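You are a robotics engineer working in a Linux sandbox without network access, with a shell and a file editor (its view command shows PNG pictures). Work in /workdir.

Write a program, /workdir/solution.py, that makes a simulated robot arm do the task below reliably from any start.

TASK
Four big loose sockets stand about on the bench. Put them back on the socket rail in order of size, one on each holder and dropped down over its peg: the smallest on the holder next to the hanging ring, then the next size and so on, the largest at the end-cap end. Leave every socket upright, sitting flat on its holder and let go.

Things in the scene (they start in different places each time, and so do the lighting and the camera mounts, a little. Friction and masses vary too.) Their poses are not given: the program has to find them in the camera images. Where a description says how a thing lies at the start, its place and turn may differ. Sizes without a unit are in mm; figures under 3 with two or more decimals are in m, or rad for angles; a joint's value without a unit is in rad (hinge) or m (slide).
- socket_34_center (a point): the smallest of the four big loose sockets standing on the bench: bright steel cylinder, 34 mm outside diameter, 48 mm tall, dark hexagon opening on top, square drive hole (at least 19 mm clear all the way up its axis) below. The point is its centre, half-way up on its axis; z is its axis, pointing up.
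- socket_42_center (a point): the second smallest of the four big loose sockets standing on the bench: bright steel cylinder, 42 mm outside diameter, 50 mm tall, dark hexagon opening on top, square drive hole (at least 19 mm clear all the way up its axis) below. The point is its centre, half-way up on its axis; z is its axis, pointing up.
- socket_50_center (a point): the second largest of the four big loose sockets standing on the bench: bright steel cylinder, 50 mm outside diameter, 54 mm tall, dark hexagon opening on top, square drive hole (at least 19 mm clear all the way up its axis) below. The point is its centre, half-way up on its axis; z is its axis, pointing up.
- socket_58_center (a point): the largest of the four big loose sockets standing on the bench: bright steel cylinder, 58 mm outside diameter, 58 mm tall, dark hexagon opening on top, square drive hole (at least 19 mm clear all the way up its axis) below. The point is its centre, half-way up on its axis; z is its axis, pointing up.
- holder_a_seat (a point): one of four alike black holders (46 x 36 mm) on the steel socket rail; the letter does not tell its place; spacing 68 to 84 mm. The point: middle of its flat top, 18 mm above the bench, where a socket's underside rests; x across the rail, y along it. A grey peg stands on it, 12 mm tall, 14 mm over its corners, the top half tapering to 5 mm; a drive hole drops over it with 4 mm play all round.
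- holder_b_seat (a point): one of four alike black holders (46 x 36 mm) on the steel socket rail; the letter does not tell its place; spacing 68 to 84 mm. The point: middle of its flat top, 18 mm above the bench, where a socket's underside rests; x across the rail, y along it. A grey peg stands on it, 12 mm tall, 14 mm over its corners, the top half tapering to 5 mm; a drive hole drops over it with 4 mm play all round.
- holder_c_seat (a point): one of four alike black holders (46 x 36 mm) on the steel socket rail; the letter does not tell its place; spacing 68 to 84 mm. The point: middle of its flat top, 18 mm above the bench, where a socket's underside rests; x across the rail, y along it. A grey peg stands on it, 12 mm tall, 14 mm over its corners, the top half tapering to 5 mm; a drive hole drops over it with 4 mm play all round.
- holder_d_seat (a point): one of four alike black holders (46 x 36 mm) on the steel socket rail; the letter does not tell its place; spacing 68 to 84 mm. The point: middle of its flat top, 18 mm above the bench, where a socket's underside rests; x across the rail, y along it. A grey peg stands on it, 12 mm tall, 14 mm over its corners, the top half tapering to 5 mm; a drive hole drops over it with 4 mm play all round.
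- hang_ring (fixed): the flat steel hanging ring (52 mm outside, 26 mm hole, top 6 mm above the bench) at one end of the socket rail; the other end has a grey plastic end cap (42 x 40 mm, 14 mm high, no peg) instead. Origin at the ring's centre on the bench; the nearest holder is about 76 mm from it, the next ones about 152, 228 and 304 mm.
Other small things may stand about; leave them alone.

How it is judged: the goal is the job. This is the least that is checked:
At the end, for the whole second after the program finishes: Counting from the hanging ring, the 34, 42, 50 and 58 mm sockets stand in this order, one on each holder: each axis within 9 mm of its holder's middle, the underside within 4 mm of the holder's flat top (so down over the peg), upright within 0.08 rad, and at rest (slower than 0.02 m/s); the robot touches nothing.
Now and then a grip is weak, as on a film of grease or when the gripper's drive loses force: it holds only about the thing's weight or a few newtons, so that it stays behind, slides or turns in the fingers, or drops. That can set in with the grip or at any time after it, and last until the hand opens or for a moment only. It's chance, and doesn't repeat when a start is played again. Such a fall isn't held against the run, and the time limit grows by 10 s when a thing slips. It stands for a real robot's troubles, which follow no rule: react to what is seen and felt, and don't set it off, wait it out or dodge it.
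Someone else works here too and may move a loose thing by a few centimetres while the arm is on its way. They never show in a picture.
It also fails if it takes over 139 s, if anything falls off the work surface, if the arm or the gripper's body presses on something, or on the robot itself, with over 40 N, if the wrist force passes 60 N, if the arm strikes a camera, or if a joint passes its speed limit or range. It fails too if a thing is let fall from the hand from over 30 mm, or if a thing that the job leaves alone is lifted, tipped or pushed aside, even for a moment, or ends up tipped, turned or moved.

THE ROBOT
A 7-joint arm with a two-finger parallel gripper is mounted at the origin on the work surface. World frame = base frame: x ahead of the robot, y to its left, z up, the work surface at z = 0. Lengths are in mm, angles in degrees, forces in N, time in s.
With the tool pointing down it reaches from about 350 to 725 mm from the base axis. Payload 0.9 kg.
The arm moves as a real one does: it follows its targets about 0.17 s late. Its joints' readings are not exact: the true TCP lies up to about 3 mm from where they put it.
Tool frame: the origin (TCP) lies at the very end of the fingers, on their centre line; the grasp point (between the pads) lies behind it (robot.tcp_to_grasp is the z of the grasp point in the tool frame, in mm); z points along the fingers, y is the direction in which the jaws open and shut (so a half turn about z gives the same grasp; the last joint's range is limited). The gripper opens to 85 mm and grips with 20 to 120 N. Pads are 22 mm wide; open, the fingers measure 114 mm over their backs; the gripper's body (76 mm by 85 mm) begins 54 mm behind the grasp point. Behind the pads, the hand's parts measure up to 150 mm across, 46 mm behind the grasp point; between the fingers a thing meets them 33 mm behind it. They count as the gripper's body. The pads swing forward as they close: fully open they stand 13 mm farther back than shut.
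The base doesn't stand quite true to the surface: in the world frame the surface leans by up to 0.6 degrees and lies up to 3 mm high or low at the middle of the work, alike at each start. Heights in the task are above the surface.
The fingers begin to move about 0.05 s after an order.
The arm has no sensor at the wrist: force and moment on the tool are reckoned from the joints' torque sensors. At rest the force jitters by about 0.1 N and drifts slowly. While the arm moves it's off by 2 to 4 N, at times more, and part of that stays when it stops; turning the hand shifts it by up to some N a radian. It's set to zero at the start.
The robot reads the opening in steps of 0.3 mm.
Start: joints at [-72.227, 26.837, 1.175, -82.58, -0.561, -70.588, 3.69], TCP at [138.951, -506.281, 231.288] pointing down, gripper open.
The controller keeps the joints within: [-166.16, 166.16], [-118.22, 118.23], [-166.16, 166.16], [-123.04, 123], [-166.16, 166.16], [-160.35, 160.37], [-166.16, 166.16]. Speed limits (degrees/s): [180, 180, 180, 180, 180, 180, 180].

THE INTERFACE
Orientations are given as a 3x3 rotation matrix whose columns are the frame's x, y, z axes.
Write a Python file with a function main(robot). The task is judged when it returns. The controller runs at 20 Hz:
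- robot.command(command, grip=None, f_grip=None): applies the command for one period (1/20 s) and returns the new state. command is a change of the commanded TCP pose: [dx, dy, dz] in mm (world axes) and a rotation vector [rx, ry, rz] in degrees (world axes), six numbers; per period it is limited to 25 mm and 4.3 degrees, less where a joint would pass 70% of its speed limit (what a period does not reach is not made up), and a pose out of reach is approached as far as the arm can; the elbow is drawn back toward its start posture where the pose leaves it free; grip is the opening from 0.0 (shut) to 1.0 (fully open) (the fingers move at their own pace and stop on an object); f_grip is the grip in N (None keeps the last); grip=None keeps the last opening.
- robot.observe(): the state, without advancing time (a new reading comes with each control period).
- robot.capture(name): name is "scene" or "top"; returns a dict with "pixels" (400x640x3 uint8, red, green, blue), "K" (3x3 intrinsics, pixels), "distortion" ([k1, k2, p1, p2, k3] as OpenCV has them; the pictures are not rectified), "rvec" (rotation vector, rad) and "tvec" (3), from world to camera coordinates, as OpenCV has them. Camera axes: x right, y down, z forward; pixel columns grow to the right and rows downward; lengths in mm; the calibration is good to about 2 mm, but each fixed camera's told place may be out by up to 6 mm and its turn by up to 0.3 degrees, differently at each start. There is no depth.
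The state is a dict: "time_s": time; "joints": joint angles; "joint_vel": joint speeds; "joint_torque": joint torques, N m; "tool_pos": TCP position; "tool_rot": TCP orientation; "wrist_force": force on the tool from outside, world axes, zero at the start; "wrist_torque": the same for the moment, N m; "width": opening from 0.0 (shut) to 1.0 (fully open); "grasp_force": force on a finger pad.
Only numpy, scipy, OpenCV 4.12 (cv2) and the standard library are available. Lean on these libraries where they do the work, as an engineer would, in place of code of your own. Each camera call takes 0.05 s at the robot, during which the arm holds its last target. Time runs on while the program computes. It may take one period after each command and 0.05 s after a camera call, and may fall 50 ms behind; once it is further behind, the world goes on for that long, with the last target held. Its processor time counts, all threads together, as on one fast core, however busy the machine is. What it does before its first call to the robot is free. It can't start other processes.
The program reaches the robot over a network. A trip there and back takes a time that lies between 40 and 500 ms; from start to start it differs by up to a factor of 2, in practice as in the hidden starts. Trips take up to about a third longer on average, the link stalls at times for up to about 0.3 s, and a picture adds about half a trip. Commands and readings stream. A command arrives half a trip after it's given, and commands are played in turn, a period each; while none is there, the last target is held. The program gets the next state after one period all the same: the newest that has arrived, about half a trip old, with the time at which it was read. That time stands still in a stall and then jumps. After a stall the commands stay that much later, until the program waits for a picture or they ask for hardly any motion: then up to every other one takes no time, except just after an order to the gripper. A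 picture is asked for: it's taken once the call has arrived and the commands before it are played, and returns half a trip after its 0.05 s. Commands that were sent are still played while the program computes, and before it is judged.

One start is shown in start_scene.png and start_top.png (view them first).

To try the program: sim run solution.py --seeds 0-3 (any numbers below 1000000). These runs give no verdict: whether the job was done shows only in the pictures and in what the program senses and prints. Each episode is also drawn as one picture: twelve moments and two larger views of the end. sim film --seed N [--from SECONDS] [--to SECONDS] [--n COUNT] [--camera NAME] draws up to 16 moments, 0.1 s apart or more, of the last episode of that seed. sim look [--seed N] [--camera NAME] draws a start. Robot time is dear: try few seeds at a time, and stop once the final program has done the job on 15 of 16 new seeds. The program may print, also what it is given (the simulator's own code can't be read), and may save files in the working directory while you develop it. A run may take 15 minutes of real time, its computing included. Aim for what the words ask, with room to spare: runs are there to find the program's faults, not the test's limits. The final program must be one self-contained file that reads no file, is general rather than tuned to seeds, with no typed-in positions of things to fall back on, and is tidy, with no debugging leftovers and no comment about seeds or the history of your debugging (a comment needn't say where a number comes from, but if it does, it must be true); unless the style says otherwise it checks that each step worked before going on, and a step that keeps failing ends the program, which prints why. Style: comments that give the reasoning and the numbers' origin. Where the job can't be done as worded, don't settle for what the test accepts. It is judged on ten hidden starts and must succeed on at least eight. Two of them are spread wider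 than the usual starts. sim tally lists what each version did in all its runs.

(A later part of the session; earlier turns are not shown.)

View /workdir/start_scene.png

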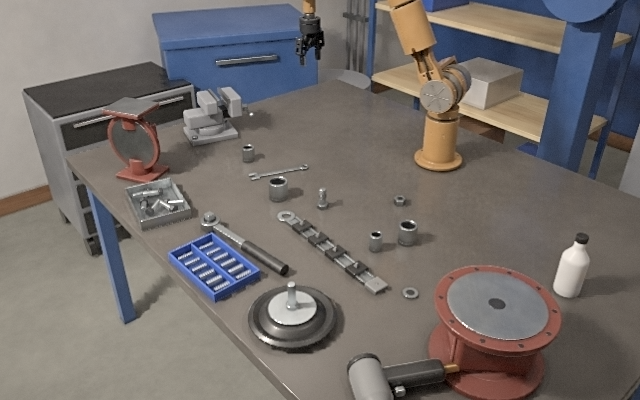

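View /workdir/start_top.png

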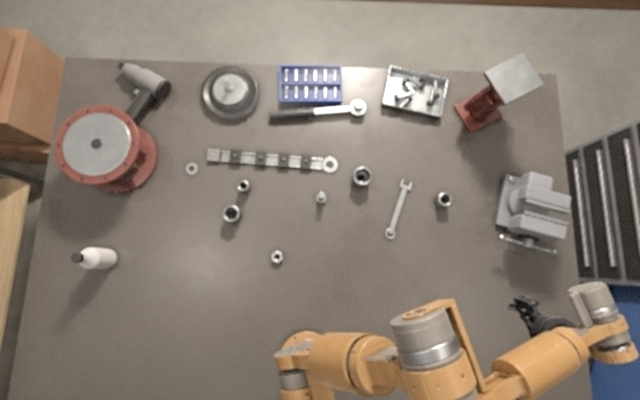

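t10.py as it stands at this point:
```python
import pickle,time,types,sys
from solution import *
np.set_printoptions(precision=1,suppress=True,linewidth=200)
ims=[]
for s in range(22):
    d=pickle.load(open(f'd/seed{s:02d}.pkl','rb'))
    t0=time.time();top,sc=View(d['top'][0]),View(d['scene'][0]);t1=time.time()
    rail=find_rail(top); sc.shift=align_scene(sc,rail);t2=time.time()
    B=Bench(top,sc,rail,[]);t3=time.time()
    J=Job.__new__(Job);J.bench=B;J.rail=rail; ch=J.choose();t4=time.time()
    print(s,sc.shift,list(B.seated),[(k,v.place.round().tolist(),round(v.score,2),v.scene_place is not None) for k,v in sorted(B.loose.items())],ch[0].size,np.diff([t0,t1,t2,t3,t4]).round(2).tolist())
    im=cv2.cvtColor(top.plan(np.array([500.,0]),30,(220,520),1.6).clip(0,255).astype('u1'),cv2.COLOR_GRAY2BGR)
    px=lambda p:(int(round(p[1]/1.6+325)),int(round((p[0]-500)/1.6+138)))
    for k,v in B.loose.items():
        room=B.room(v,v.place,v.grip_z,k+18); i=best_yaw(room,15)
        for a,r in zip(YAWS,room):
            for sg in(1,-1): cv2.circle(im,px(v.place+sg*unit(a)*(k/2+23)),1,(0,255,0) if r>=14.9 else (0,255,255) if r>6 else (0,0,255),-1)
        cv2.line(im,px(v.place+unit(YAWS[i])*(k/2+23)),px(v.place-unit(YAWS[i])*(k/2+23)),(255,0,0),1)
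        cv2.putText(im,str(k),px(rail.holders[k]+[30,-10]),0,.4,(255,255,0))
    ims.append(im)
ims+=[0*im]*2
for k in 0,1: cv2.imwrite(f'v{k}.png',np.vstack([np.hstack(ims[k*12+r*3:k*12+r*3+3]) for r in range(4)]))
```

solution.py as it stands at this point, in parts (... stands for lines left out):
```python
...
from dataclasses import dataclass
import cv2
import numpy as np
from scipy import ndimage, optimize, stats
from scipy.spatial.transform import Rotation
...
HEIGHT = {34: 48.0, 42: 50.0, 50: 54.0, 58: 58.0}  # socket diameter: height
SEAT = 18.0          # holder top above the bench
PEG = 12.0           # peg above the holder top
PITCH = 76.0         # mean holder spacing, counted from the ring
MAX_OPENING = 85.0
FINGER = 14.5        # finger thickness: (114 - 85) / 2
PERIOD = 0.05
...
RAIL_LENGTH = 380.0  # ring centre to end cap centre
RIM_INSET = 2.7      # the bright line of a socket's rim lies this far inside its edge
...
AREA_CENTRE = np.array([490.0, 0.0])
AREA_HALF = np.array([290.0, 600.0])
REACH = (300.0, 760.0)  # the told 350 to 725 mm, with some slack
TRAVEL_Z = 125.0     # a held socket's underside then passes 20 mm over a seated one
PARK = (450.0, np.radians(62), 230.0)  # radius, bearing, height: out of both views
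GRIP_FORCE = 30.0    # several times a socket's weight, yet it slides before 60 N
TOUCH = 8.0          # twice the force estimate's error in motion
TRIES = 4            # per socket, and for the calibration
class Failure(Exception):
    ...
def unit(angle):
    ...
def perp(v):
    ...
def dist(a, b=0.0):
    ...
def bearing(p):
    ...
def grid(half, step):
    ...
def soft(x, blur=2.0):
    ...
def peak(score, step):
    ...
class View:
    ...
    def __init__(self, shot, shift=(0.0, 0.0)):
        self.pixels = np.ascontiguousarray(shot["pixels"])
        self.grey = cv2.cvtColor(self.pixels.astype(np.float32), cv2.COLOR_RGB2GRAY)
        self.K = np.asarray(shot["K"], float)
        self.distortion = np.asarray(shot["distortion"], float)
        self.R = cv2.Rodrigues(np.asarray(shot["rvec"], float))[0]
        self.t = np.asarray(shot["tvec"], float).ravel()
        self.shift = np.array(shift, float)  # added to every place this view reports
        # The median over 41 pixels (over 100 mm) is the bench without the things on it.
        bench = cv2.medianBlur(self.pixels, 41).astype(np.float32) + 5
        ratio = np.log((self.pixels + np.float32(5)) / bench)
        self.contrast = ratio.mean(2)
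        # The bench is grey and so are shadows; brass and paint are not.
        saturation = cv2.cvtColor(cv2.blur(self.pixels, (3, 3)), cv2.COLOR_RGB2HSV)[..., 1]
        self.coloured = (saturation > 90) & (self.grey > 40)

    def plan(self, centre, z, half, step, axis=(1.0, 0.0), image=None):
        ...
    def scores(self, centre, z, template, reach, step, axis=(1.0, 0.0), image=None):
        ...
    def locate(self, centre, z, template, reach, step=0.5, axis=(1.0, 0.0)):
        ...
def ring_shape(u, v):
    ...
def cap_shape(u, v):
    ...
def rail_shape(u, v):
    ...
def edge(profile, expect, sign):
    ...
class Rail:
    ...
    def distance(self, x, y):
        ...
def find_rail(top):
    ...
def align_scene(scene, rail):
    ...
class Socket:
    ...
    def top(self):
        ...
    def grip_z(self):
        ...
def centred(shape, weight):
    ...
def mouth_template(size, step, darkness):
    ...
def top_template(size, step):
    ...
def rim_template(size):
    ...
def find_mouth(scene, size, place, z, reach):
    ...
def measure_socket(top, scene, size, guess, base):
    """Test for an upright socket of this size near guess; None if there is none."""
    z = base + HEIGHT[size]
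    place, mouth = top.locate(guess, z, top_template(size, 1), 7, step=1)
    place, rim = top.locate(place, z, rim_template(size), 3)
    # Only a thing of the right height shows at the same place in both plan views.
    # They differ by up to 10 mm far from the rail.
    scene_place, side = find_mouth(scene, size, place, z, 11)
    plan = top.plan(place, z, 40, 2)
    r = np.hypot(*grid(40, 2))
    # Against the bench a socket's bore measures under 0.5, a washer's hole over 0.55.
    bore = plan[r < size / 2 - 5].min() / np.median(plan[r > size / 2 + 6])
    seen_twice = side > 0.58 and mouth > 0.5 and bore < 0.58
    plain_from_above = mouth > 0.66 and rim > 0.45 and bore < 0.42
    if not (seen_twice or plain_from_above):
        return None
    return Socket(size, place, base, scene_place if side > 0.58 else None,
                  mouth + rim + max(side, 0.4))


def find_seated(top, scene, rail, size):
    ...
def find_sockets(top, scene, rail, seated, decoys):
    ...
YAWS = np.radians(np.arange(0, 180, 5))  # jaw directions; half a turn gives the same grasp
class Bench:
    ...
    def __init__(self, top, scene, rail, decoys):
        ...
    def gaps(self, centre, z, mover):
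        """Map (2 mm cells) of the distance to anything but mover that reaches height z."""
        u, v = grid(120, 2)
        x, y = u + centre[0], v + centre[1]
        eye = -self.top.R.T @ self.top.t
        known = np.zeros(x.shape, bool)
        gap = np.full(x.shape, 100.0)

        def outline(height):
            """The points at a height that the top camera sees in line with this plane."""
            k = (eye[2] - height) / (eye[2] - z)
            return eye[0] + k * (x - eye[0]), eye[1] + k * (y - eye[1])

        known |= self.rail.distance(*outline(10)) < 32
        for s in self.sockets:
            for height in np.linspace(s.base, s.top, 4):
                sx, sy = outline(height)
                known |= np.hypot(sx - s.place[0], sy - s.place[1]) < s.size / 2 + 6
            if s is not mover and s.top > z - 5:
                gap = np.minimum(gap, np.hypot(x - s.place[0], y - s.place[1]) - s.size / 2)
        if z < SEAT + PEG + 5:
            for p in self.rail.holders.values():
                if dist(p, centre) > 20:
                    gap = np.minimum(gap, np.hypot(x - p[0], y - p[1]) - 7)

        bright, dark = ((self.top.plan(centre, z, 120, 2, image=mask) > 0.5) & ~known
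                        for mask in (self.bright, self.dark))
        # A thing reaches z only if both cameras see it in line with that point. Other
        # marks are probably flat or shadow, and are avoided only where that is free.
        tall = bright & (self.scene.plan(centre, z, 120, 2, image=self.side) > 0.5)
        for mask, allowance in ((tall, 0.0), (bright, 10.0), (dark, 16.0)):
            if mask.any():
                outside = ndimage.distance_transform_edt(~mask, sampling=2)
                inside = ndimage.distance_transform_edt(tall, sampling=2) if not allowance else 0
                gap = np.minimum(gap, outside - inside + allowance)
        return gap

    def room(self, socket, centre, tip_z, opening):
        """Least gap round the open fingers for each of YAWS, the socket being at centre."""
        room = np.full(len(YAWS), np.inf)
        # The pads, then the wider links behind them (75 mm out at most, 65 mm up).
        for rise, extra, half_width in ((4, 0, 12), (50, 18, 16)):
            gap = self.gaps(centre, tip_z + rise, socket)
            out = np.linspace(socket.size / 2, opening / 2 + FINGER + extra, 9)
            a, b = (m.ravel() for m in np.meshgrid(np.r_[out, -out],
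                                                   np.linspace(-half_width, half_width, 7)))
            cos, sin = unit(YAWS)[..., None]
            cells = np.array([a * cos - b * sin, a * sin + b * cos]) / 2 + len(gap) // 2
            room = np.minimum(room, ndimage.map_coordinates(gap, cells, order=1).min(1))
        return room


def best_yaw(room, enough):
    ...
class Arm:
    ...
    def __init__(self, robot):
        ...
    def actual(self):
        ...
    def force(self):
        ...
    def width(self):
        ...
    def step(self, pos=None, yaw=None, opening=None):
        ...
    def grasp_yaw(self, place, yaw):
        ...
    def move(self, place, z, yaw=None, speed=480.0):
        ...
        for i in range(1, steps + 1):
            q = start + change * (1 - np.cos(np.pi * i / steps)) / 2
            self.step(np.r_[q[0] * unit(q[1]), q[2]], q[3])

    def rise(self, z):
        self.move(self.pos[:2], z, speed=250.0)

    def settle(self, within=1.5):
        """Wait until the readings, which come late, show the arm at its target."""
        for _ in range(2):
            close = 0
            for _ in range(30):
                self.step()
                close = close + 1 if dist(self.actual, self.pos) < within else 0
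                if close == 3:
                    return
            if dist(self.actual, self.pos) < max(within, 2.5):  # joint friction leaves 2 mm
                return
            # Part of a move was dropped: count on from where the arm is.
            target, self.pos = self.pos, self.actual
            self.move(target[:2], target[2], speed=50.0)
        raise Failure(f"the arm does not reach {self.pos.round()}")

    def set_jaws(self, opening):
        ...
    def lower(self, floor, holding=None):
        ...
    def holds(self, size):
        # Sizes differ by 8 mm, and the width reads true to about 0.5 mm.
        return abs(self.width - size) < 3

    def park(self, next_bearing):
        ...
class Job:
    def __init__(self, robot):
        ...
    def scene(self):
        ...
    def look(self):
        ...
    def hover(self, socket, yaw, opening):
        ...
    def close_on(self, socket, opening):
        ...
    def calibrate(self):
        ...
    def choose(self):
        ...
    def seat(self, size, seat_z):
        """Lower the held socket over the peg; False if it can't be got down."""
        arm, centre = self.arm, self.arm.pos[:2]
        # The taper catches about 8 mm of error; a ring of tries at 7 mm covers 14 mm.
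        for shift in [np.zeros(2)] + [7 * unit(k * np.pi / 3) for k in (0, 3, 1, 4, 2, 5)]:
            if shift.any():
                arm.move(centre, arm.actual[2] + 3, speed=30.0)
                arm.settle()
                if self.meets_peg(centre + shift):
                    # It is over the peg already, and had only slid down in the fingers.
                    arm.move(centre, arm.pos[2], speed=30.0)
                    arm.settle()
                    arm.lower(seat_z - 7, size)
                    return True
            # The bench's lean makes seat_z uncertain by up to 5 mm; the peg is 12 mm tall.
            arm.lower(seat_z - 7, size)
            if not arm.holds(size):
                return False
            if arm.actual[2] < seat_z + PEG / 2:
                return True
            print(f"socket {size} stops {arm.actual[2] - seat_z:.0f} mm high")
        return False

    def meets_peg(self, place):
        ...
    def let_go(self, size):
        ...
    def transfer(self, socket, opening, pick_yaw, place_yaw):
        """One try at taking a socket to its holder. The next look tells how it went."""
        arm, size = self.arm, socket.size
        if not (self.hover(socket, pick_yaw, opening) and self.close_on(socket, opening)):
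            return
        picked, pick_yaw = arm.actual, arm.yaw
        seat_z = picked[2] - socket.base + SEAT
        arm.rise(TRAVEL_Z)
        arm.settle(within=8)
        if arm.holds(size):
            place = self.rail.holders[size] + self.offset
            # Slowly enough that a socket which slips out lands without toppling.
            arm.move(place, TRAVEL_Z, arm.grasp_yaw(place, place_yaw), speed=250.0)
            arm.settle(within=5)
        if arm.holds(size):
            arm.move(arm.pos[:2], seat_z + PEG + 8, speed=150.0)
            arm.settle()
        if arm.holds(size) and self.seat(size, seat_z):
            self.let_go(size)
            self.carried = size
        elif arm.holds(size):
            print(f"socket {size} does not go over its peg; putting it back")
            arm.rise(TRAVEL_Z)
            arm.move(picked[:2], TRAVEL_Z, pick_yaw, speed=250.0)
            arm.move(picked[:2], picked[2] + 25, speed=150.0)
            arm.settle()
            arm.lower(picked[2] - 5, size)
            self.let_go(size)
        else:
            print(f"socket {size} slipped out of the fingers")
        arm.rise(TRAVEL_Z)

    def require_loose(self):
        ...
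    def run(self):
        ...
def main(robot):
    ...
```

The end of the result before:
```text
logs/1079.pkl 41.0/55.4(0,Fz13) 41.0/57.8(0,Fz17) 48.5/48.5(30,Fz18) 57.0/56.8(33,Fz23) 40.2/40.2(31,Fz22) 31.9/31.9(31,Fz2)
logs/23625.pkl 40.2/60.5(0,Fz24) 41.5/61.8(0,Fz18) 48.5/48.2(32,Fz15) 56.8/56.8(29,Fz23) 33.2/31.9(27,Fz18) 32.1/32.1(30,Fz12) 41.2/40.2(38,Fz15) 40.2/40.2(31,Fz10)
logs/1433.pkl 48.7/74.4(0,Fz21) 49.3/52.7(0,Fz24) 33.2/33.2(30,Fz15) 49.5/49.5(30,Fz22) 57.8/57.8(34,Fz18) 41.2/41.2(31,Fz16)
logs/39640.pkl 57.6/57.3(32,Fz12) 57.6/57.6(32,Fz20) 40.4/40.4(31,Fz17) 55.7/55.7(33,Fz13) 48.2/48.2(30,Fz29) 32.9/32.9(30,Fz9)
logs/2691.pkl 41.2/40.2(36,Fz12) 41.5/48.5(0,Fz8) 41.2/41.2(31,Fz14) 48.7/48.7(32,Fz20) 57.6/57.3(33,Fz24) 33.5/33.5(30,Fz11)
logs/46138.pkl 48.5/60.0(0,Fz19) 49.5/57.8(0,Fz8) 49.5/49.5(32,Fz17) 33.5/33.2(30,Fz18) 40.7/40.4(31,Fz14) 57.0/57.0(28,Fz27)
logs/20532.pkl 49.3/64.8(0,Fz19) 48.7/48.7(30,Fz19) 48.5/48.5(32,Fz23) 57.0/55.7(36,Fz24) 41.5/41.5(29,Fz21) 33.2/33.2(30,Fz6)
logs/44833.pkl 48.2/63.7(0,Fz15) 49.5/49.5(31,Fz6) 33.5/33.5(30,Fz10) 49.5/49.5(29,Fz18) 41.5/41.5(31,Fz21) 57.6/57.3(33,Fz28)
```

```bash
cd /workdir; cat > t11.py <<'E'
import pickle,glob,os
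from solution import *
import solution
np.set_printoptions(precision=1,suppress=True,linewidth=200)
for f in ('1079','44833','46138'):
    S=pickle.load(open(f'logs/{f}.pkl','rb'))['states']
    i=np.argmax([s['joints'][3] for _,_,s in S]); s=S[i][2]; print(s['tool_pos'],dist(s['tool_pos'][:2]),s['joints'])
    J=np.array([s['joints'] for _,_,s in S]); print(J.min(0),J.max(0))
d=pickle.load(open('d/seed00.pkl','rb')); top,sc=View(d['top'][0]),View(d['scene'][0])
ims=[np.hstack([v.plan(np.array([560.,580]),z,200,1.5,image=v.pixels).clip(0,255) for z in (130,150,170,190)]) for v in (top,sc)]
im=np.vstack(ims).astype('u1')[...,::-1].copy()
for a in range(2):
    for b in range(4): cv2.circle(im,(b*267+133+int((448-580)/1.5),a*267+133+int(-16/1.5)),50,(0,255,0))
cv2.imwrite('v0.png',im)
T=[]
for s in (0,2,3,6,10,13,18,20):
    d=pickle.load(open(f'd/seed{s:02d}.pkl','rb')); top,sc=View(d['top'][0]),View(d['scene'][0])
    rail=find_rail(top); sc.shift=align_scene(sc,rail); B=Bench(top,sc,rail,[])
    P=lambda v,m:v.plan(np.array([480.,50]),30,(220,520),1.3,image=m)
    g=P(top,None); b=P(top,B.bright)>.5; t=b&(P(sc,B.side)>.5); im=np.dstack([g,g,g])*.8; im[b,1]=255; im[t]=(0,0,255); T.append(im)
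cv2.imwrite('v1.png',np.vstack([np.hstack(T[i:i+2]) for i in range(0,8,2)]).clip(0,255).astype('u1'))
# margins over all looks
rows=[]
for f in sorted(glob.glob('logs/*.pkl')):
    sh=pickle.load(open(f,'rb'))['shots']; rail=None
    for k,(n,t,r) in enumerate(sh):
        if n!='top': continue
        top,sc=View(r),View(sh[k+1][2])
        if rail is None: rail=find_rail(top); shift=align_scene(sc,rail)
        sc.shift=shift; B=Bench(top,sc,rail,[])
        if len(B.sockets)<4: print('missing',f,t)
        for s in B.sockets:
            z=s.top; m=top.locate(s.place,z,top_template(s.size,1),3,step=1)[1]; rim=top.locate(s.place,z,rim_template(s.size),3)[1]; side=find_mouth(sc,s.size,s.place,z,11)
            pl=top.plan(s.place,z,40,2); rr=np.hypot(*grid(40,2)); bore=pl[rr<s.size/2-5].min()/np.median(pl[rr>s.size/2+6])
            rows.append((s.size,s.base,m,rim,side[1],bore,abs(side[0]-s.place).max()))
R=np.array(rows); np.set_printoptions(precision=2)
for D in HEIGHT:
    for b in 0,18:
        r=R[(R[:,0]==D)&(R[:,1]==b)][:,2:]; print(D,b,len(r),'min',r.min(0),'max',r.max(0))
E
OMP_NUM_THREADS=1 python3 t11.py
```

View /workdir/v0.png

View /workdir/v1.png

```text
[541.7 450.1 124.2] 704.3011460238421 [ 38.4  54.9   9.9 -48.1  -8.3 -77.5  25.9]
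[ -72.2   16.   -17.4 -110.3  -21.6  -77.8 -109.1] [ 57.8  60.2  27.1 -48.1   7.  -34.8 103.1]
[565.3 398.1 124.7] 691.4488799385122 [ 34.   52.9   9.  -52.3  -7.3 -75.4 -68.8]
[ -72.2   15.8  -23.2 -113.8  -11.   -75.4  -80.2] [ 59.3  58.5  15.2 -52.3  16.3 -32.4 120.7]
[690.4  60.3 125.3] 693.0397637307038 [  4.5  53.3   7.6 -51.3  -6.4 -75.8 120.6]
[ -72.2   16.   -17.  -106.3  -13.8  -75.8  -65. ] [ 58.9  57.4  18.4 -51.3  10.7 -36.6 123.1]
34 0 33 min [ 0.68  0.42  0.08 -0.02  1.  ] max [ 0.86  0.52  0.87  0.36 11.  ]
34 18 18 min [ 0.7   0.37  0.63 -0.06  1.  ] max [0.83 0.49 0.88 0.34 2.  ]
42 0 33 min [0.74 0.38 0.72 0.05 1.  ] max [0.85 0.59 0.88 0.36 8.  ]
42 18 18 min [0.71 0.33 0.79 0.03 0.  ] max [0.88 0.48 0.87 0.4  2.  ]
50 0 21 min [ 0.61  0.39  0.79 -0.01  0.  ] max [0.83 0.51 0.89 0.4  6.  ]
50 18 30 min [ 0.67  0.36  0.76 -0.03  0.  ] max [0.82 0.5  0.89 0.33 3.  ]
58 0 31 min [0.63 0.38 0.62 0.   1.  ] max [0.79 0.54 0.84 0.45 6.  ]
58 18 20 min [ 0.6   0.37  0.71 -0.05  0.  ] max [0.76 0.44 0.89 0.35 4.  ]
```

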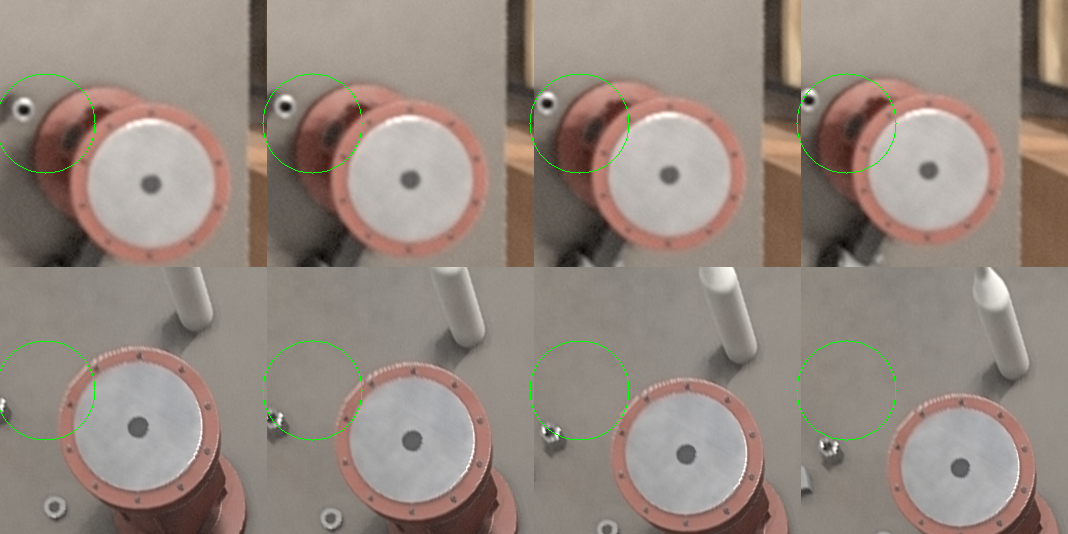

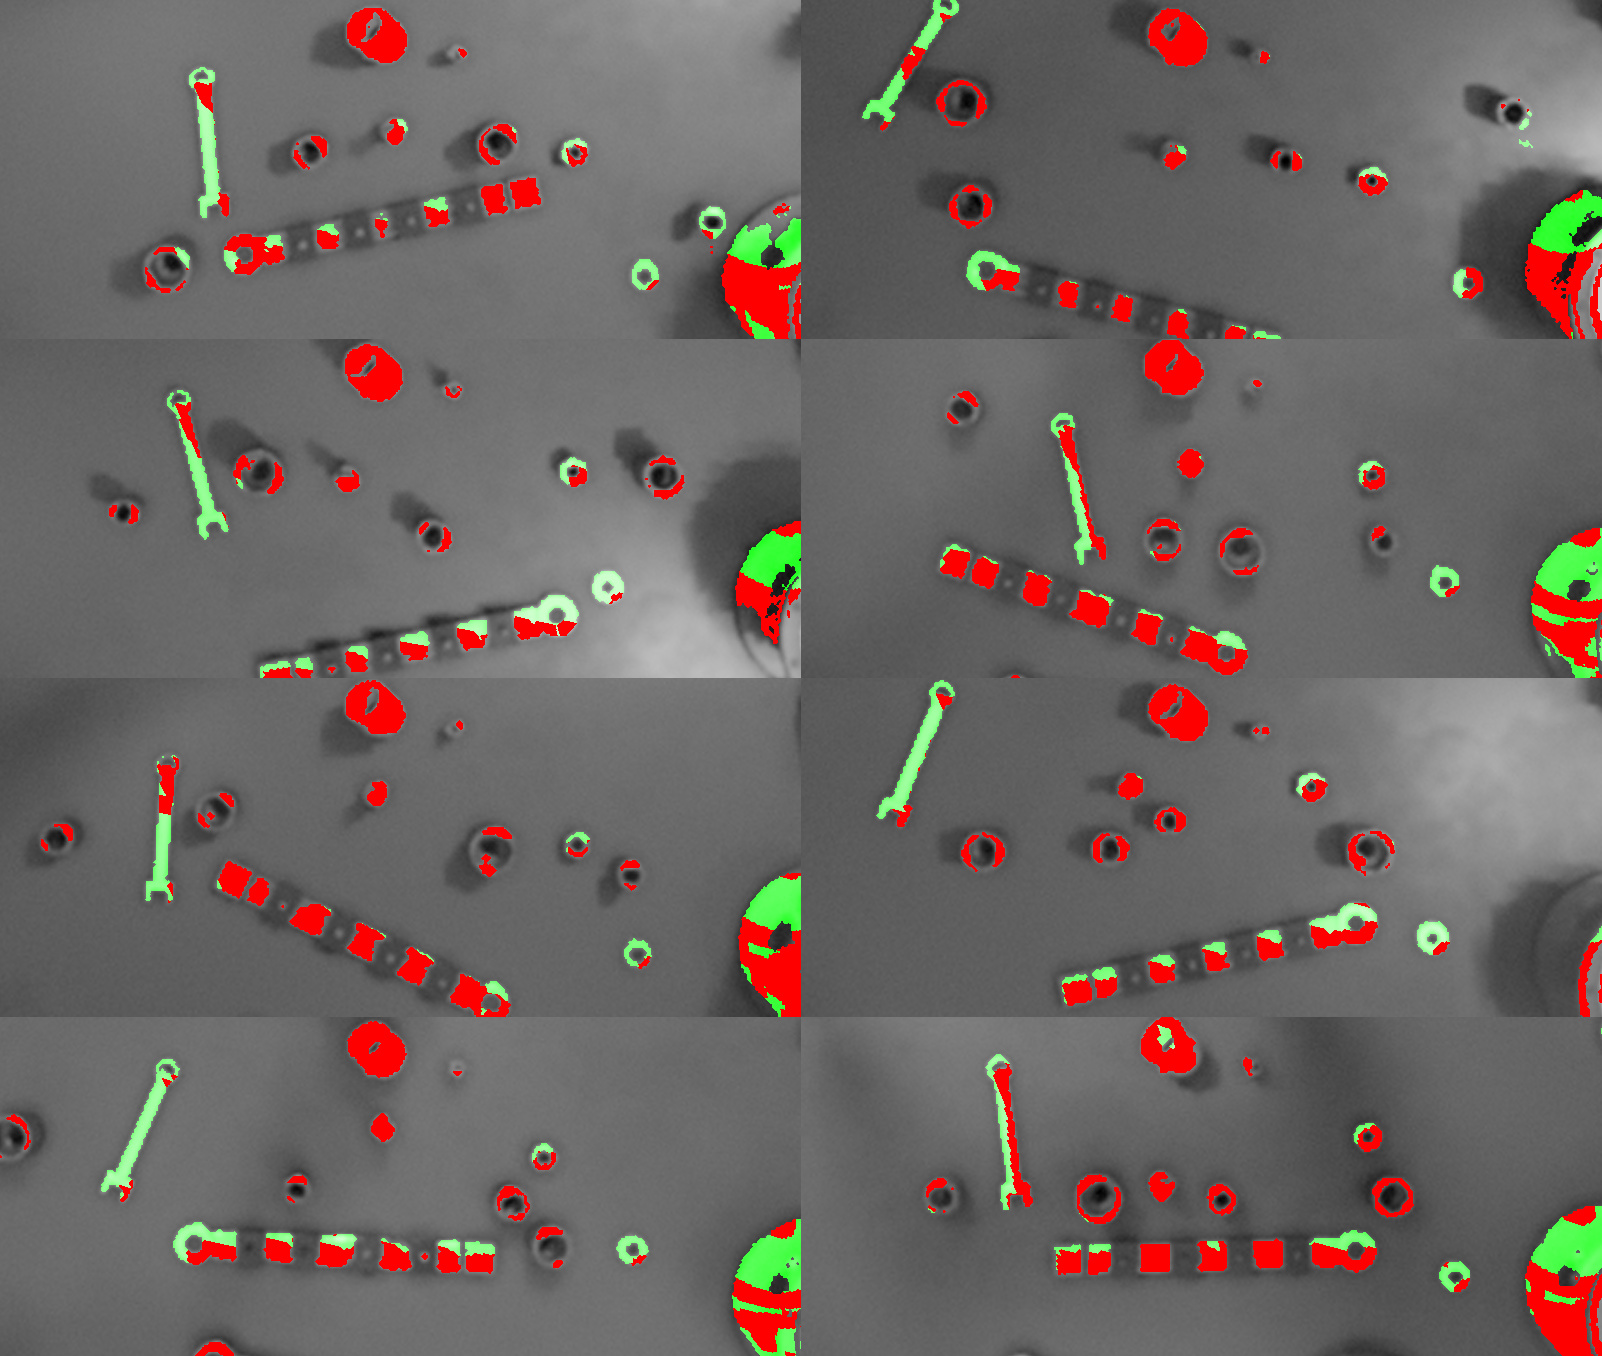

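```bash
cd /workdir; python3 - <<'E'
s=open('solution.py').read()
def rep(a,b):
    global s
    assert s.count(a)==1,a
    s=s.replace(a,b)
rep('''        # The bench is grey and so are shadows; brass and paint are not.
        saturation = cv2.cvtColor(cv2.blur(self.pixels, (3, 3)), cv2.COLOR_RGB2HSV)[..., 1]
        self.coloured = (saturation > 90) & (self.grey > 40)
''','''        # The bench is grey and so are shadows; brass and paint are not. Small things
        # show by their tint against the bench, those too big for the median by saturation.
        tint = cv2.blur(ratio[..., 0] - ratio[..., 2], (3, 3))
        saturation = cv2.cvtColor(cv2.blur(self.pixels, (3, 3)), cv2.COLOR_RGB2HSV)[..., 1]
        self.coloured = ((abs(tint) > 0.13) | (saturation > 90)) & (self.grey > 40)
''')
rep('''        for mask, allowance in ((tall, 0.0), (bright, 10.0), (dark, 16.0)):
            if mask.any():
                outside = ndimage.distance_transform_edt(~mask, sampling=2)
                inside = ndimage.distance_transform_edt(tall, sampling=2) if not allowance else 0
                gap = np.minimum(gap, outside - inside + allowance)
        return gap
''','''        marks = [(tall, 0.0), (bright, 10.0), (dark, 16.0)]
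        if z > 100:  # only bulky things are this tall; slivers are chance alignments
            marks = [(ndimage.binary_opening(tall, iterations=3), 0.0)]
        for mask, allowance in marks:
            if mask.any():
                gap = np.minimum(gap, ndimage.distance_transform_edt(~mask, 2) + allowance)
        return gap - ndimage.distance_transform_edt(marks[0][0], 2)  # negative inside
''')
rep('''        # The pads, then the wider links behind them (75 mm out at most, 65 mm up).
        for rise, extra, half_width in ((4, 0, 12), (50, 18, 16)):
            gap = self.gaps(centre, tip_z + rise, socket)
''','''        # The pads; the links behind them, 18 mm farther out on each side; and the same
        # links as they pass a tall thing on the way down.
        for z, extra, half_width in ((tip_z + 4, 0, 12), (tip_z + 50, 18, 16), (150, 18, 16)):
            gap = self.gaps(centre, z, socket)
''')
rep('''        known = np.zeros(x.shape, bool)
''','')
rep("known |= self.rail.distance(*outline(10)) < 32","known = self.rail.distance(*outline(10)) < 32")
rep('''    seen_twice = side > 0.58 and mouth > 0.5 and bore < 0.58
    plain_from_above = mouth > 0.66 and rim > 0.45 and bore < 0.42
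''','''    seen_twice = side > 0.55 and mouth > 0.5 and bore < 0.58
    plain_from_above = mouth > 0.6 and rim > 0.35 and bore < 0.47
''')
rep("scene_place if side > 0.58 else None","scene_place if seen_twice else None")
rep('''        # Sizes differ by 8 mm, and the width reads true to about 0.5 mm.
        return abs(self.width - size) < 3''','''        # Under load the width reads 0 to 2.5 mm short, and the sizes differ by 8 mm.
        return abs(self.width + 1 - size) < 3.5''')
rep("seat_z + PEG / 2:","seat_z + 7:")
rep('''            if dist(self.actual, self.pos) < max(within, 2.5):  # joint friction leaves 2 mm
                return
            # Part of a move was dropped: count on from where the arm is.
            target, self.pos = self.pos, self.actual
''','''            if self.arrived(max(within, 2.5)):  # joint friction can leave 2 mm
                return
            # Part of a move was dropped: count on from where the arm is.
            target, self.pos = self.pos, self.actual
            self.rot = np.array(self.state["tool_rot"], float)
''')
rep("close + 1 if dist(self.actual, self.pos) < within else 0","close + 1 if self.arrived(within) else 0")
rep('''    def settle(self''','''    def arrived(self, within):
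        turn = Rotation.from_matrix(self.rot.T @ self.state["tool_rot"]).magnitude()
        return dist(self.actual, self.pos) < within and np.degrees(turn) < within

    def settle(self''')
rep('''show the arm at its target."""''','''show the arm at its target.

        within is the tolerance, in mm for the place and in degrees for the turn.
        """''')
rep("TRIES = 4 ","TRIES = 5 ")
rep("            # Slowly enough that a socket which slips out lands without toppling.\n","            # Slowly, so that a socket which slips out is less likely to topple.\n")
open('solution.py','w').write(s)
E
cat > t12.py <<'E'
import pickle,glob,os
from solution import *
import solution
np.set_printoptions(precision=2,suppress=True,linewidth=200)
pairs=[]
for s in range(22):
    d=pickle.load(open(f'd/seed{s:02d}.pkl','rb')); pairs.append((s,d['top'][0],d['scene'][0]))
for f in sorted(glob.glob('logs/*.pkl')):
    sh=pickle.load(open(f,'rb'))['shots']; pairs.append((f,sh[0][2],sh[1][2]))
ms=solution.measure_socket
for name,a,b in pairs:
    top,sc=View(a),View(b); rail=find_rail(top); sc.shift=align_scene(sc,rail)
    got=[]
    def m(*a):
        r=ms(*a); got.append(r); return r
    solution.measure_socket=m
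    B=Bench(top,sc,rail,[])
    false=[(r.size,r.place.round().tolist(),round(r.score,2),r.scene_place is not None) for r in got if r and min(dist(r.place,s.place) for s in B.sockets)>20]
    # blind scene camera: would the top view alone give the same answer?
    sc.grey=sc.grey*0+100+np.random.rand(400,640).astype('f4'); L=find_sockets(top,sc,rail,{},[])
    bad=[k for k in HEIGHT if k not in L or dist(L[k].place,B.loose[k].place)>3]
    print(name,len(B.loose),false,'top-only wrong:',bad)
E
OMP_NUM_THREADS=1 python3 t12.py; OMP_NUM_THREADS=1 python3 t11.py >/dev/null; cp v1.png v2.png; sed -i 's/best_yaw(room,15)/best_yaw(room,18)/' t10.py; OMP_NUM_THREADS=1 python3 t10.py | tail -3
```

View /workdir/v2.png

View /workdir/v0.png

```text
0 4 [] top-only wrong: []
1 4 [] top-only wrong: []
2 4 [] top-only wrong: []
3 4 [] top-only wrong: []
4 4 [] top-only wrong: []
5 4 [] top-only wrong: []
6 4 [] top-only wrong: []
7 4 [] top-only wrong: []
8 4 [] top-only wrong: []
9 4 [] top-only wrong: []
10 4 [] top-only wrong: [50]
11 4 [] top-only wrong: []
12 4 [] top-only wrong: []
13 4 [] top-only wrong: []
14 4 [] top-only wrong: []
15 4 [] top-only wrong: []
16 4 [] top-only wrong: []
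17 4 [] top-only wrong: []
18 4 [] top-only wrong: []
19 4 [] top-only wrong: [58]
20 4 [] top-only wrong: []
21 4 [] top-only wrong: []
logs/1079.pkl 4 [] top-only wrong: []
logs/1433.pkl 4 [] top-only wrong: []
logs/20532.pkl 4 [] top-only wrong: []
logs/23625.pkl 4 [] top-only wrong: []
logs/2691.pkl 4 [] top-only wrong: []
logs/39640.pkl 4 [] top-only wrong: []
logs/44833.pkl 4 [] top-only wrong: []
logs/46138.pkl 4 [] top-only wrong: []
19 [5.9 5.1] [] [(34, [565.0, -396.0], 1.99, True), (42, [558.0, 164.0], 2.16, True), (50, [536.0, -18.0], 2.05, True), (58, [595.0, 278.0], 1.83, True)] 42 [0.08, 0.31, 0.65, 0.16]
20 [-1.9 -4.1] [] [(34, [495.0, 76.0], 2.14, True), (42, [490.0, -284.0], 2.17, True), (50, [490.0, 294.0], 2.16, True), (58, [492.0, -82.0], 2.08, True)] 34 [0.06, 0.28, 0.33, 0.21]
21 [6.1 3.8] [] [(34, [376.0, 216.0], 2.03, True), (42, [540.0, 142.0], 2.11, True), (50, [422.0, -152.0], 1.96, True), (58, [528.0, -352.0], 1.95, True)] 42 [0.08, 0.28, 0.46, 0.28]
```

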